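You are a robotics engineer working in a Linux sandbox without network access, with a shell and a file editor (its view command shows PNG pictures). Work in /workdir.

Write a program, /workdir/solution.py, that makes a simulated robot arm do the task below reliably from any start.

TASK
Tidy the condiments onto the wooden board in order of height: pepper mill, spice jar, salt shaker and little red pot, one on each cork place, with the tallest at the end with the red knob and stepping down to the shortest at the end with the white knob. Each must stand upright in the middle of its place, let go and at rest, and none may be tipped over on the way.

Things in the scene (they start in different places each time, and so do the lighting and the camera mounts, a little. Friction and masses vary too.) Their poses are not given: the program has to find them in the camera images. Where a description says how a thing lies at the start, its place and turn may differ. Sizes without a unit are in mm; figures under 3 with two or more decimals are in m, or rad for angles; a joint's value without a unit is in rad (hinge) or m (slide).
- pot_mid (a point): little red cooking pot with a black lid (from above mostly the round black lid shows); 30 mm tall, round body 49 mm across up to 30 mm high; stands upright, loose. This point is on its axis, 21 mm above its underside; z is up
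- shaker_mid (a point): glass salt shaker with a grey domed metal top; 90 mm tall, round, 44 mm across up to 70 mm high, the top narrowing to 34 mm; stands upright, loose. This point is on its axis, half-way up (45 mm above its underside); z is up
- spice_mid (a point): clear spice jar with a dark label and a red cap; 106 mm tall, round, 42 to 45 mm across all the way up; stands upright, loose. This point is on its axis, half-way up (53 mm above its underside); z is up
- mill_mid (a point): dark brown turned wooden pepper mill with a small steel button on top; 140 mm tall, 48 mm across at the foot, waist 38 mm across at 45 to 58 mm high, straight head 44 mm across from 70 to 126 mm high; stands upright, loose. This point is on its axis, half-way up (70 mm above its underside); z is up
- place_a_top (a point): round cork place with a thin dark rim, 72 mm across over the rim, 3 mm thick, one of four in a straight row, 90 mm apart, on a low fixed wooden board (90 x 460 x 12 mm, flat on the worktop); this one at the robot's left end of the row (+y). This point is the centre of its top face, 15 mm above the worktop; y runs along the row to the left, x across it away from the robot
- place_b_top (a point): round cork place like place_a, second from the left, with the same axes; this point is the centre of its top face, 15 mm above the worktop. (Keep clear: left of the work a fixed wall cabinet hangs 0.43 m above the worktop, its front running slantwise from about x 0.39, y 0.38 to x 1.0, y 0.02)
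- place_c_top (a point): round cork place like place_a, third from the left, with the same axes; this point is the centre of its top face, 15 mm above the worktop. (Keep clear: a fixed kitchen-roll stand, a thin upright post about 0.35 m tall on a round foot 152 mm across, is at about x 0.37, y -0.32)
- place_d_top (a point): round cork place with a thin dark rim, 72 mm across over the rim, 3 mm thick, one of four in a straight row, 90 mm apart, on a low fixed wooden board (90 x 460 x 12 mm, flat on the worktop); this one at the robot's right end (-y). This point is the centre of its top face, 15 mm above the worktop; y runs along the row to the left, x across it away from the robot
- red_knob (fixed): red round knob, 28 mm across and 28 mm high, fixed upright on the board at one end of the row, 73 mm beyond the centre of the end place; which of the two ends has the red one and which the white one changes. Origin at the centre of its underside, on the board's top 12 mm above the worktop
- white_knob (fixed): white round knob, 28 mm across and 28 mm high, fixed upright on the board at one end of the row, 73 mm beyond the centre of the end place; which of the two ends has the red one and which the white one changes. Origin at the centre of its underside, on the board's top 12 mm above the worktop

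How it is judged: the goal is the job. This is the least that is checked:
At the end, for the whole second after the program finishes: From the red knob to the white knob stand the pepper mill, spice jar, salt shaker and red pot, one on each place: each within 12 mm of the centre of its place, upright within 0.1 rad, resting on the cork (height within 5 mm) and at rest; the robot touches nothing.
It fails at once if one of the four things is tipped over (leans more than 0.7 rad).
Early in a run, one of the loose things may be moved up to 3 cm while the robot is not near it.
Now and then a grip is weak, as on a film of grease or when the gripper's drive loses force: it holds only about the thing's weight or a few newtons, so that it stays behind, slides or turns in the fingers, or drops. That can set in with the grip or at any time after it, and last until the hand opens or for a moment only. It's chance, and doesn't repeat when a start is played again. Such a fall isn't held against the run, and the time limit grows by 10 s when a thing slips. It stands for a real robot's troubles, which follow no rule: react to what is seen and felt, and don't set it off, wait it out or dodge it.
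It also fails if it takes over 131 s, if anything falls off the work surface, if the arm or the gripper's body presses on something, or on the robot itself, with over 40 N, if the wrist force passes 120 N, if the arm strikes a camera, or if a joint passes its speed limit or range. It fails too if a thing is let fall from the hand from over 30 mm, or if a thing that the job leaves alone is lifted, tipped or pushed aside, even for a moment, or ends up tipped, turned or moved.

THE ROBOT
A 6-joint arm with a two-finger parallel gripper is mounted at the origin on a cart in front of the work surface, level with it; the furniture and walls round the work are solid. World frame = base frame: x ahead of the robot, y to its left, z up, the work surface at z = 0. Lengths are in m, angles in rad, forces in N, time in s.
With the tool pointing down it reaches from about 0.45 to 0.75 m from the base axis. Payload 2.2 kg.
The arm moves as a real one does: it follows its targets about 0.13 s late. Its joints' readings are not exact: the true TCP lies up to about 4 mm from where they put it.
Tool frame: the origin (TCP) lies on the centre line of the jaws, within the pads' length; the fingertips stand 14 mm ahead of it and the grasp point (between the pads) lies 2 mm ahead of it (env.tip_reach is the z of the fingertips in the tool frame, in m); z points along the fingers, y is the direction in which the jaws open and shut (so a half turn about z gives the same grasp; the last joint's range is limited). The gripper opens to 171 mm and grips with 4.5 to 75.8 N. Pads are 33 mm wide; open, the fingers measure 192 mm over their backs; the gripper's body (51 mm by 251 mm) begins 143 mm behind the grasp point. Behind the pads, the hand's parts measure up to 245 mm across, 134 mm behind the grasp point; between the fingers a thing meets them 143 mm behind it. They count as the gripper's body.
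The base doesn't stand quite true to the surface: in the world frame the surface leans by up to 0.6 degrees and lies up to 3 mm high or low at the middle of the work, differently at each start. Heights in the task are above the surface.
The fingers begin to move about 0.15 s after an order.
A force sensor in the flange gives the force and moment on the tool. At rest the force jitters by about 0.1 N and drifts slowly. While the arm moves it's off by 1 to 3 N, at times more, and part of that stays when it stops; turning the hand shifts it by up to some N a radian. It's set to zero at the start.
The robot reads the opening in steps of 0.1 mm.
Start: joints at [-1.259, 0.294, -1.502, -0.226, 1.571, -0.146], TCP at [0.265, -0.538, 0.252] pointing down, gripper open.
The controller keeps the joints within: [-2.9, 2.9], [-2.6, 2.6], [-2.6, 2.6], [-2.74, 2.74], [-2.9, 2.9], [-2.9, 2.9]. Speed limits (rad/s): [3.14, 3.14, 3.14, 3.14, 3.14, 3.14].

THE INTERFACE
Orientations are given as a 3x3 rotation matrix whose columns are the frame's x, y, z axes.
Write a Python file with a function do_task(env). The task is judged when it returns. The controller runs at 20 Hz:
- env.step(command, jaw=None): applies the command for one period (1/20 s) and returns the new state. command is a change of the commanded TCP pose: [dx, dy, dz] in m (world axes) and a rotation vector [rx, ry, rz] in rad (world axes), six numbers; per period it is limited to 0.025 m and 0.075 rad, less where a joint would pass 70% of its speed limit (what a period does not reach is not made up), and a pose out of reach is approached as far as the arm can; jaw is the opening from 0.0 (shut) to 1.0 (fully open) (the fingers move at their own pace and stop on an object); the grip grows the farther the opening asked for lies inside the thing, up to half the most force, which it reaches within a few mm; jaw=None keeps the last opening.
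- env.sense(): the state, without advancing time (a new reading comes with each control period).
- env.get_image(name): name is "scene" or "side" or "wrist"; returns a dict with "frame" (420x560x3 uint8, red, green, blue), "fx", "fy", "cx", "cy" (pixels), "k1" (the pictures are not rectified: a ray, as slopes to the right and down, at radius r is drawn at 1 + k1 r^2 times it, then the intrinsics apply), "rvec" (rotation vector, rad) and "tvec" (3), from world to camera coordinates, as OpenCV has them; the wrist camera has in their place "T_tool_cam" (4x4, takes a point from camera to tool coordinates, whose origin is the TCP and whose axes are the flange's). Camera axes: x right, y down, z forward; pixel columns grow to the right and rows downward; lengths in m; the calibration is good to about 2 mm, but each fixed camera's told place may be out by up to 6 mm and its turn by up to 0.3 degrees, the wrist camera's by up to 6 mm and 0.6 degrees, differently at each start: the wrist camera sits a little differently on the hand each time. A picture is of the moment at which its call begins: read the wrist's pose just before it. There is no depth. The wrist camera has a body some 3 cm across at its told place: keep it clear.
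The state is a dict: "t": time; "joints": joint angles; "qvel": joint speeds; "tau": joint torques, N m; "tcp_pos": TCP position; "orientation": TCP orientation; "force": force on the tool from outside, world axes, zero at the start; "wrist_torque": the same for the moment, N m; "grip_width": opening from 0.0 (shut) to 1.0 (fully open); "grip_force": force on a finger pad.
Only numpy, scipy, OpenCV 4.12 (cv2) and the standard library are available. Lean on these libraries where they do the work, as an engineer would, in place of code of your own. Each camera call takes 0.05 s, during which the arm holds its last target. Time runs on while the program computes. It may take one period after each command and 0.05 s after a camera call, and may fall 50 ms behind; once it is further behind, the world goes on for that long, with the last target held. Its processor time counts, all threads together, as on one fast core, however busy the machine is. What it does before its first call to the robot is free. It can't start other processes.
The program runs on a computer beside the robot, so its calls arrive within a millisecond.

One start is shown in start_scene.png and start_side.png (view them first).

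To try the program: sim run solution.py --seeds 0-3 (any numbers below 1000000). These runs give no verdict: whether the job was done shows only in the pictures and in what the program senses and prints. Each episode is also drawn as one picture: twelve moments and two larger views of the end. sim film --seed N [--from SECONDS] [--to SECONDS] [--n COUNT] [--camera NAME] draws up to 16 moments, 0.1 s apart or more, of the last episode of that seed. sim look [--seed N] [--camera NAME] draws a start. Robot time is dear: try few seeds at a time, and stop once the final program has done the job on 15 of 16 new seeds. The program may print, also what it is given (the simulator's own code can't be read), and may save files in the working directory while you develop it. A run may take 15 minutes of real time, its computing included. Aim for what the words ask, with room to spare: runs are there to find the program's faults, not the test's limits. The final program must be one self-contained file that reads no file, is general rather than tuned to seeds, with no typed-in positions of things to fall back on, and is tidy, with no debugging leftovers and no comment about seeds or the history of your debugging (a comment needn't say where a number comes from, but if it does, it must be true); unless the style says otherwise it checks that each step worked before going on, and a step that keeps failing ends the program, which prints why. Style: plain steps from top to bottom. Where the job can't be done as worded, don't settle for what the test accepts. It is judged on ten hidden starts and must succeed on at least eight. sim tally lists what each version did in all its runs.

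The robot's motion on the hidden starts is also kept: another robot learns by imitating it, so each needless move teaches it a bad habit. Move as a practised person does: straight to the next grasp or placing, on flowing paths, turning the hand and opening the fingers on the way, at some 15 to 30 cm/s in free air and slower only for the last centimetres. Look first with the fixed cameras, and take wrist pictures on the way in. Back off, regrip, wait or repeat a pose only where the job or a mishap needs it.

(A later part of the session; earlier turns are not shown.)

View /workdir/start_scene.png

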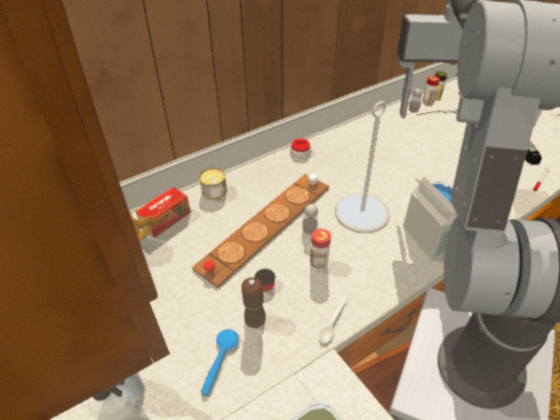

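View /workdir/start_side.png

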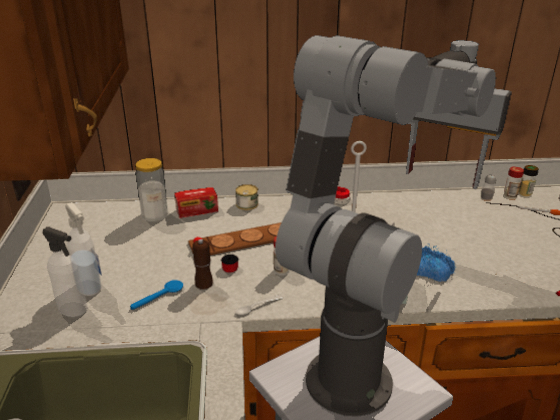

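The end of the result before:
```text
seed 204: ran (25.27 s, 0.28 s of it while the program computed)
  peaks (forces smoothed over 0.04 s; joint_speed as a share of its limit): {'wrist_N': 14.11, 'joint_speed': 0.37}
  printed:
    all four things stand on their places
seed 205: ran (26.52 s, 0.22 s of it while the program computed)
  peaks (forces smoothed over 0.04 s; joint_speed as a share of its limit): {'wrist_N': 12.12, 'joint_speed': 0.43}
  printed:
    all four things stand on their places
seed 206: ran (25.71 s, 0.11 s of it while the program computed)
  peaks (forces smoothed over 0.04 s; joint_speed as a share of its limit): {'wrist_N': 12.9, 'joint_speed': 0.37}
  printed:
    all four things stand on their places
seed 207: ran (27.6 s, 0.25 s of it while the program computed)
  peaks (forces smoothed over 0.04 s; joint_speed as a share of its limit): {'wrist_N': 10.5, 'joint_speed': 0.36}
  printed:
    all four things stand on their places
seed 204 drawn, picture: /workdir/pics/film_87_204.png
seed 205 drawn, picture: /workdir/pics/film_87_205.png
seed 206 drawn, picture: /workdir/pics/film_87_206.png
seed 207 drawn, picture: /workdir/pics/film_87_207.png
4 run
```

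```bash
cd /workdir && sim run solution.py --seeds 208-211
```

```bash
cd /workdir && sim run solution.py --seeds 212-215
```

```text
seed 208: ran (26.81 s, 0.36 s of it while the program computed)
  peaks (forces smoothed over 0.04 s; joint_speed as a share of its limit): {'wrist_N': 7.52, 'joint_speed': 0.38}
  printed:
    all four things stand on their places
seed 209: ran (26.92 s, 0.23 s of it while the program computed)
  peaks (forces smoothed over 0.04 s; joint_speed as a share of its limit): {'wrist_N': 11.04, 'joint_speed': 0.4}
  printed:
    all four things stand on their places
seed 210: ran (27.0 s, 0.15 s of it while the program computed)
  peaks (forces smoothed over 0.04 s; joint_speed as a share of its limit): {'wrist_N': 13.49, 'joint_speed': 0.42}
  printed:
    all four things stand on their places
seed 211: ran (35.04 s, 0.24 s of it while the program computed)
  peaks (forces smoothed over 0.04 s; joint_speed as a share of its limit): {'wrist_N': 11.65, 'joint_speed': 0.42}
  printed:
    the pepper mill slipped
    all four things stand on their places
seed 208 drawn, picture: /workdir/pics/film_91_208.png
seed 209 drawn, picture: /workdir/pics/film_91_209.png
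seed 210 drawn, picture: /workdir/pics/film_91_210.png
seed 211 drawn, picture: /workdir/pics/film_91_211.png
4 run
```

```text
seed 212: ran (31.96 s, 0.36 s of it while the program computed)
  peaks (forces smoothed over 0.04 s; joint_speed as a share of its limit): {'wrist_N': 13.59, 'joint_speed': 0.36}
  printed:
    the pepper mill slipped
    the pepper mill slipped
    all four things stand on their places
seed 213: ran (29.22 s, 0.42 s of it while the program computed)
  peaks (forces smoothed over 0.04 s; joint_speed as a share of its limit): {'wrist_N': 17.41, 'joint_speed': 0.46}
  printed:
    the pepper mill slipped
    all four things stand on their places
seed 214: ran (29.36 s, 0.36 s of it while the program computed)
  peaks (forces smoothed over 0.04 s; joint_speed as a share of its limit): {'wrist_N': 13.11, 'joint_speed': 0.45}
  printed:
    the spice jar slipped
    all four things stand on their places
seed 215: ran (27.1 s, 0.35 s of it while the program computed)
  peaks (forces smoothed over 0.04 s; joint_speed as a share of its limit): {'wrist_N': 13.27, 'joint_speed': 0.45}
  printed:
    the salt shaker slipped
    all four things stand on their places
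seed 212 drawn, picture: /workdir/pics/film_95_212.png
seed 213 drawn, picture: /workdir/pics/film_95_213.png
seed 214 drawn, picture: /workdir/pics/film_95_214.png
seed 215 drawn, picture: /workdir/pics/film_95_215.png
4 run
```

```bash
cd /workdir && python3 - <<'E'
import cv2,glob,numpy as np
for k,rng in enumerate((range(200,208),range(208,216))):
    o=[]
    for s in rng:
        im=cv2.imread(glob.glob(f'pics/film_*_{s}.png')[0])
        a=cv2.resize(im[675:1020,70:530],(400,300));b=cv2.resize(im[825:945,820:1030],(525,300),interpolation=cv2.INTER_CUBIC)
        t=np.hstack([a,b]);cv2.putText(t,str(s),(4,24),0,.8,(0,255,255),2);o.append(t)
    cv2.imwrite(f'e{k}.png',np.vstack([np.hstack(o[i:i+2]) for i in range(0,8,2)]))
E
sim tally | tail -30
```

View /workdir/e0.png

View /workdir/e1.png

```text
versions 1-1: 2 runs
version 2, cap.py: 42 runs, on seeds 2-43; peak wrist force 0 N, highest fall 0 mm
version 3, ex1.py: 1 runs, on seeds 0; peak wrist force 2 N, highest fall 0 mm
version 4, ex2.py: 3 runs, on seeds 2,5,11; peak wrist force 5 N, highest fall 0 mm
version 5, dev.py: 2 runs, on seeds 2,5; peak wrist force 12 N, highest fall 0 mm
version 6, dev.py: 2 runs, on seeds 2,5; peak wrist force 12 N, highest fall 0 mm
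version 7, dev.py: 6 runs, on seeds 0-1,3-4,6-7; peak wrist force 16 N, highest fall 0 mm
version 8, dev.py: 3 runs, on seeds 3,20,28; peak wrist force 17 N, highest fall 0 mm
version 9, dev.py: 3 runs, on seeds 14,23,37; peak wrist force 49 N, highest fall 25 mm
version 10, dev.py: 3 runs, on seeds 14,23,37; peak wrist force 31 N, highest fall 14 mm
version 11, dev.py: 8 runs, on seeds 100-107; peak wrist force 14 N, highest fall 0 mm
version 12, dev.py: 4 runs, on seeds 22,42,103,106; peak wrist force 15 N, highest fall 0 mm
version 13, solution.py as it stands: 16 runs, on seeds 200-215; peak wrist force 17 N, highest fall 0 mm
```

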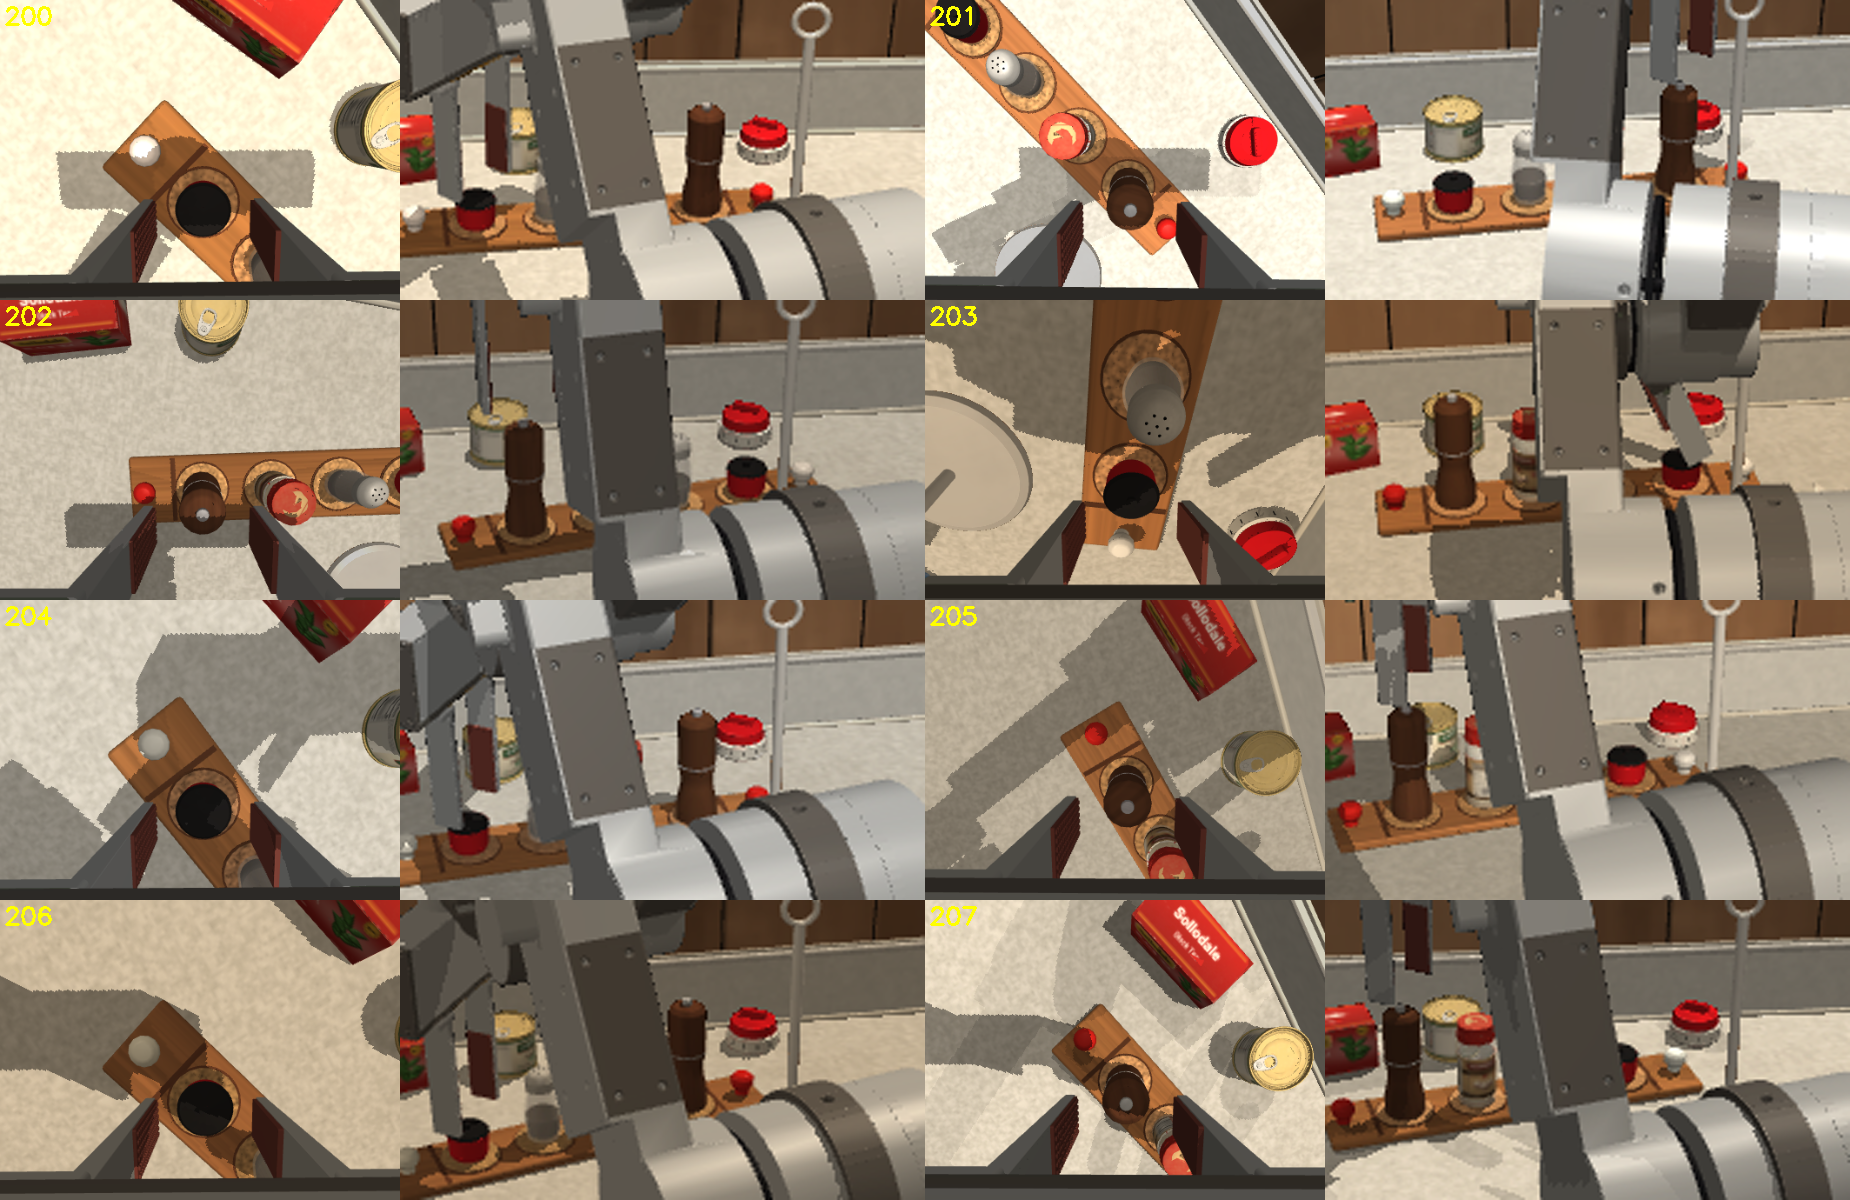

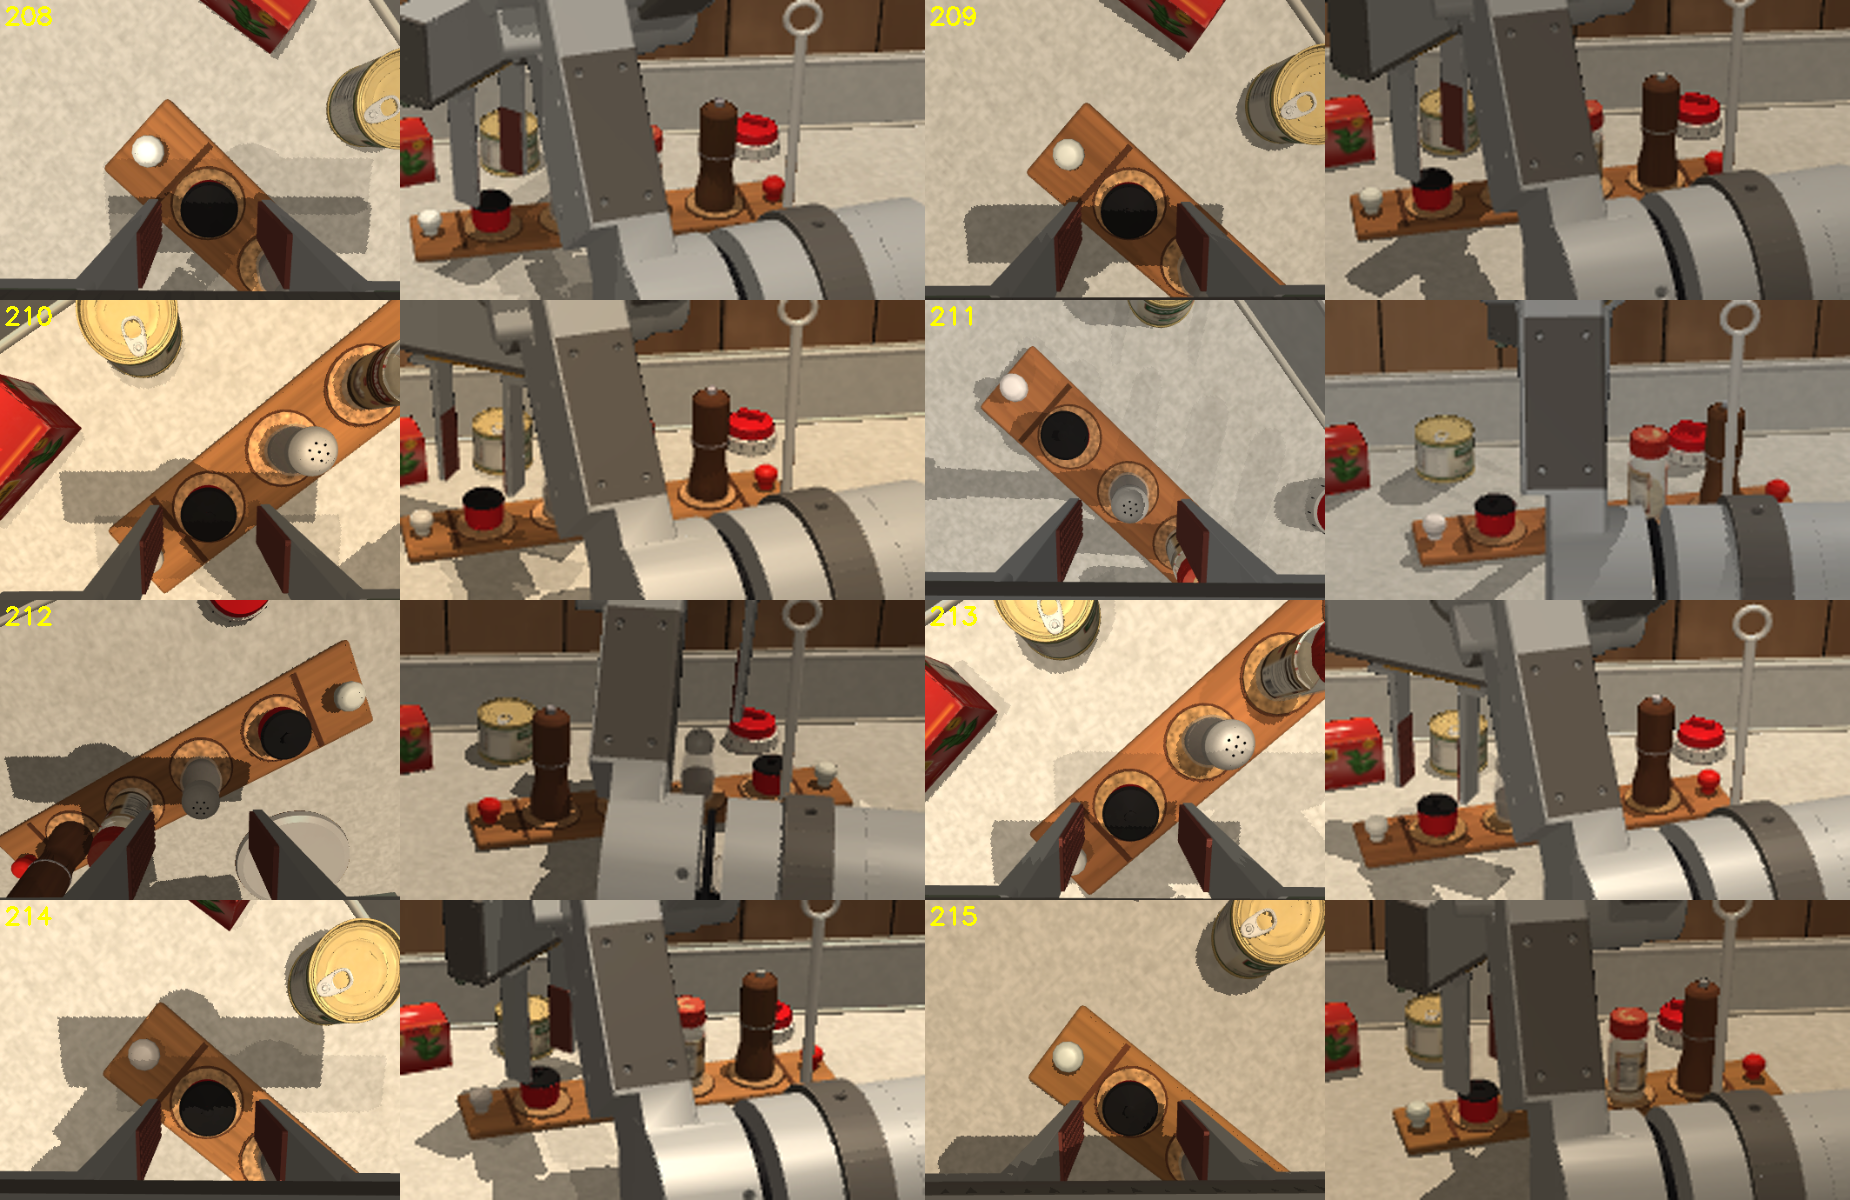

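```bash
cd /workdir && python3 - <<'E'
import cv2,glob,numpy as np
o=[]
for s in range(200,216):
    im=cv2.imread(sorted(glob.glob(f'pics/film_*_{s}.png'))[0])
    t=cv2.resize(im[505:600,970:1100],(455,332),interpolation=cv2.INTER_CUBIC);cv2.putText(t,str(s),(4,24),0,.8,(0,255,255),2);o.append(t)
cv2.imwrite('e0.png',np.vstack([np.hstack(o[i:i+4]) for i in range(0,16,4)]))
E
grep -n -i -E "seed|debug|open\(|pickle" solution.py; awk 'length>120' solution.py | wc -l; md5sum solution.py
```

View /workdir/e0.png

View /workdir/pics/film_95_212.png

```text
0
5d19c570447e465db5c14a4b959c4de9  solution.py
```

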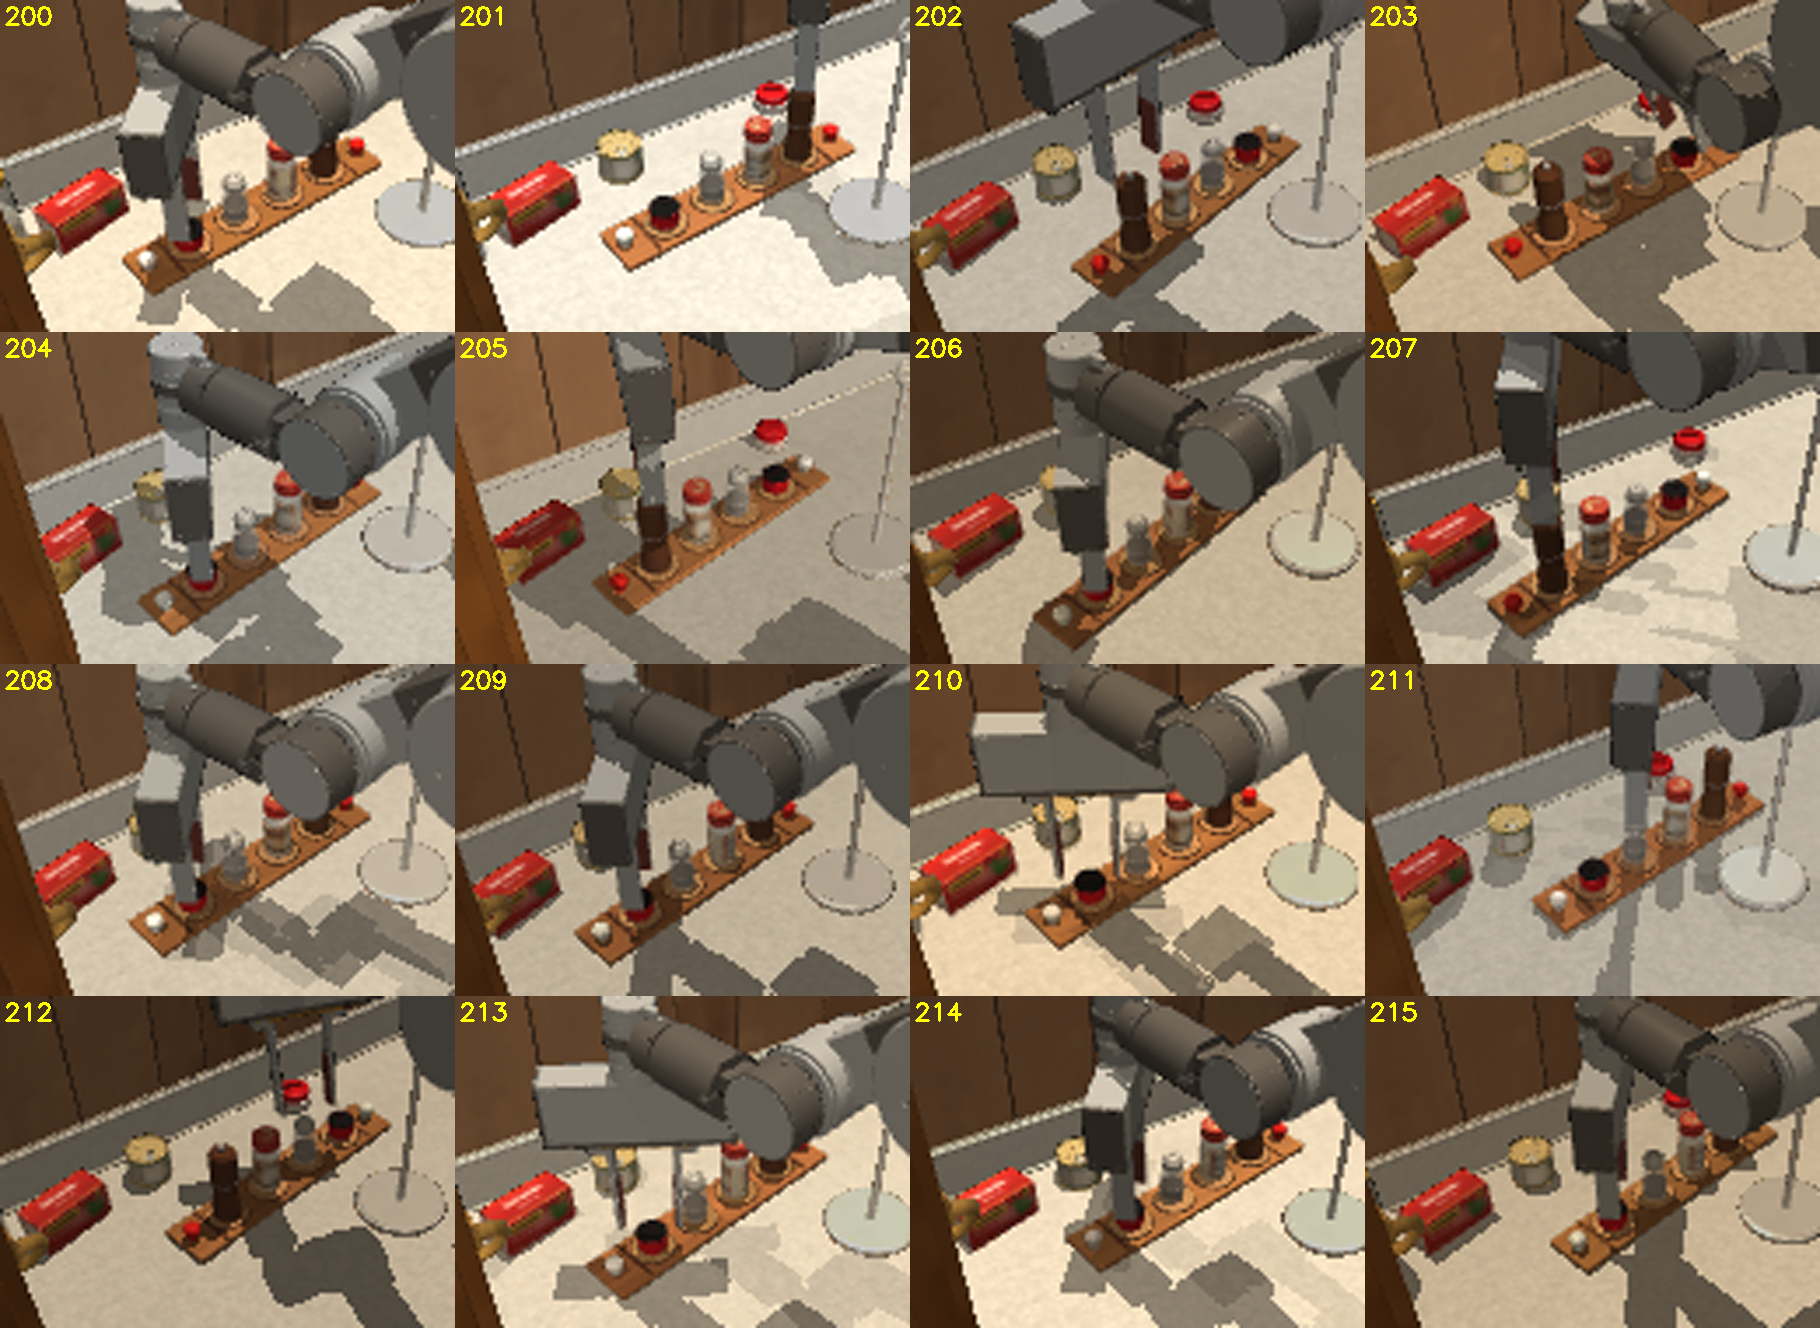

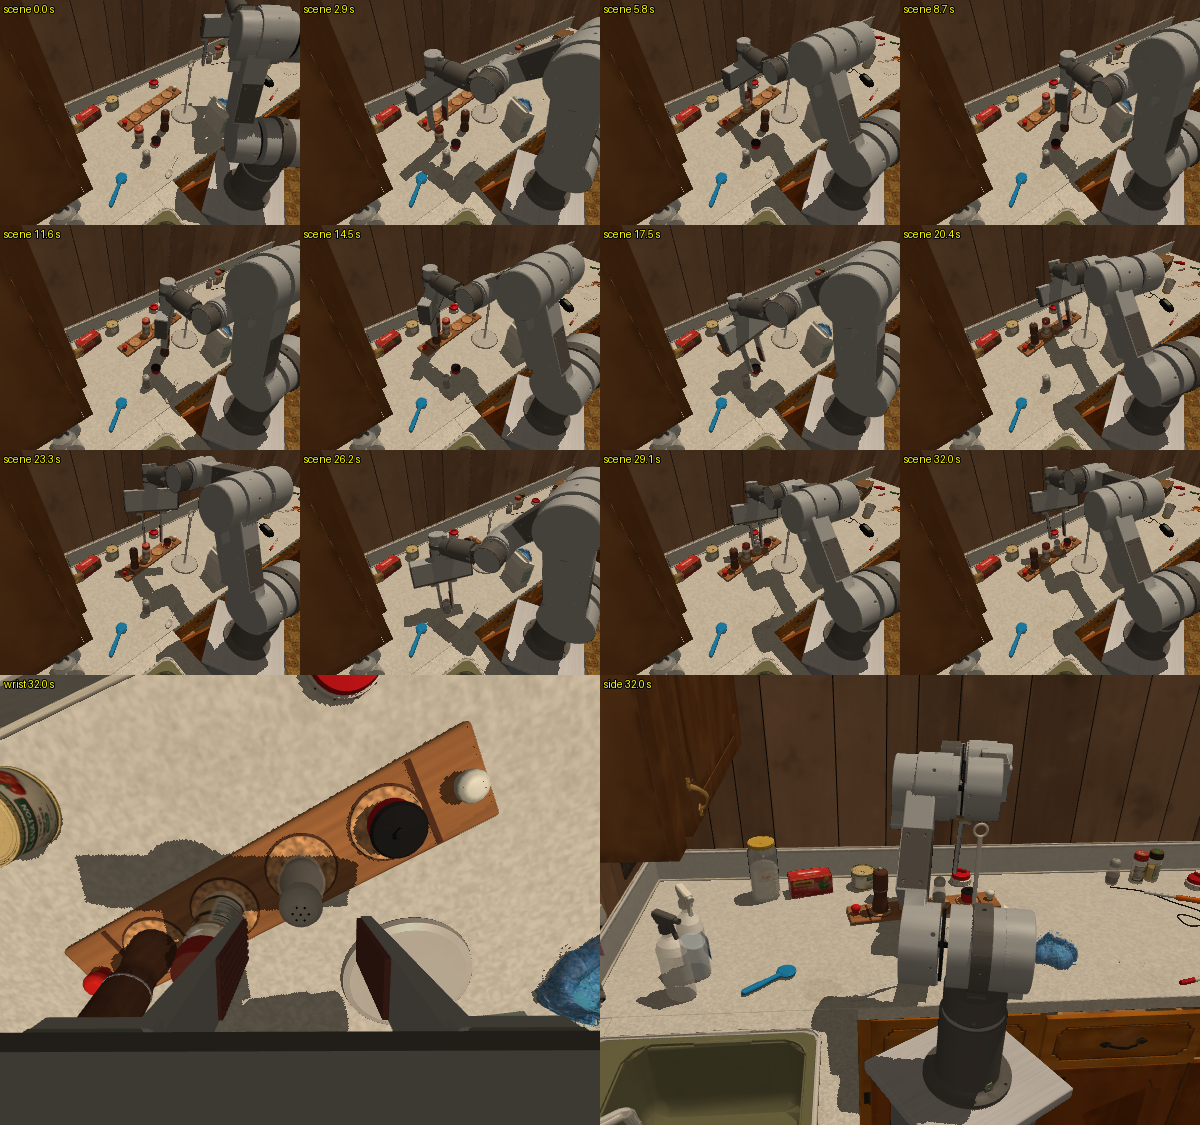

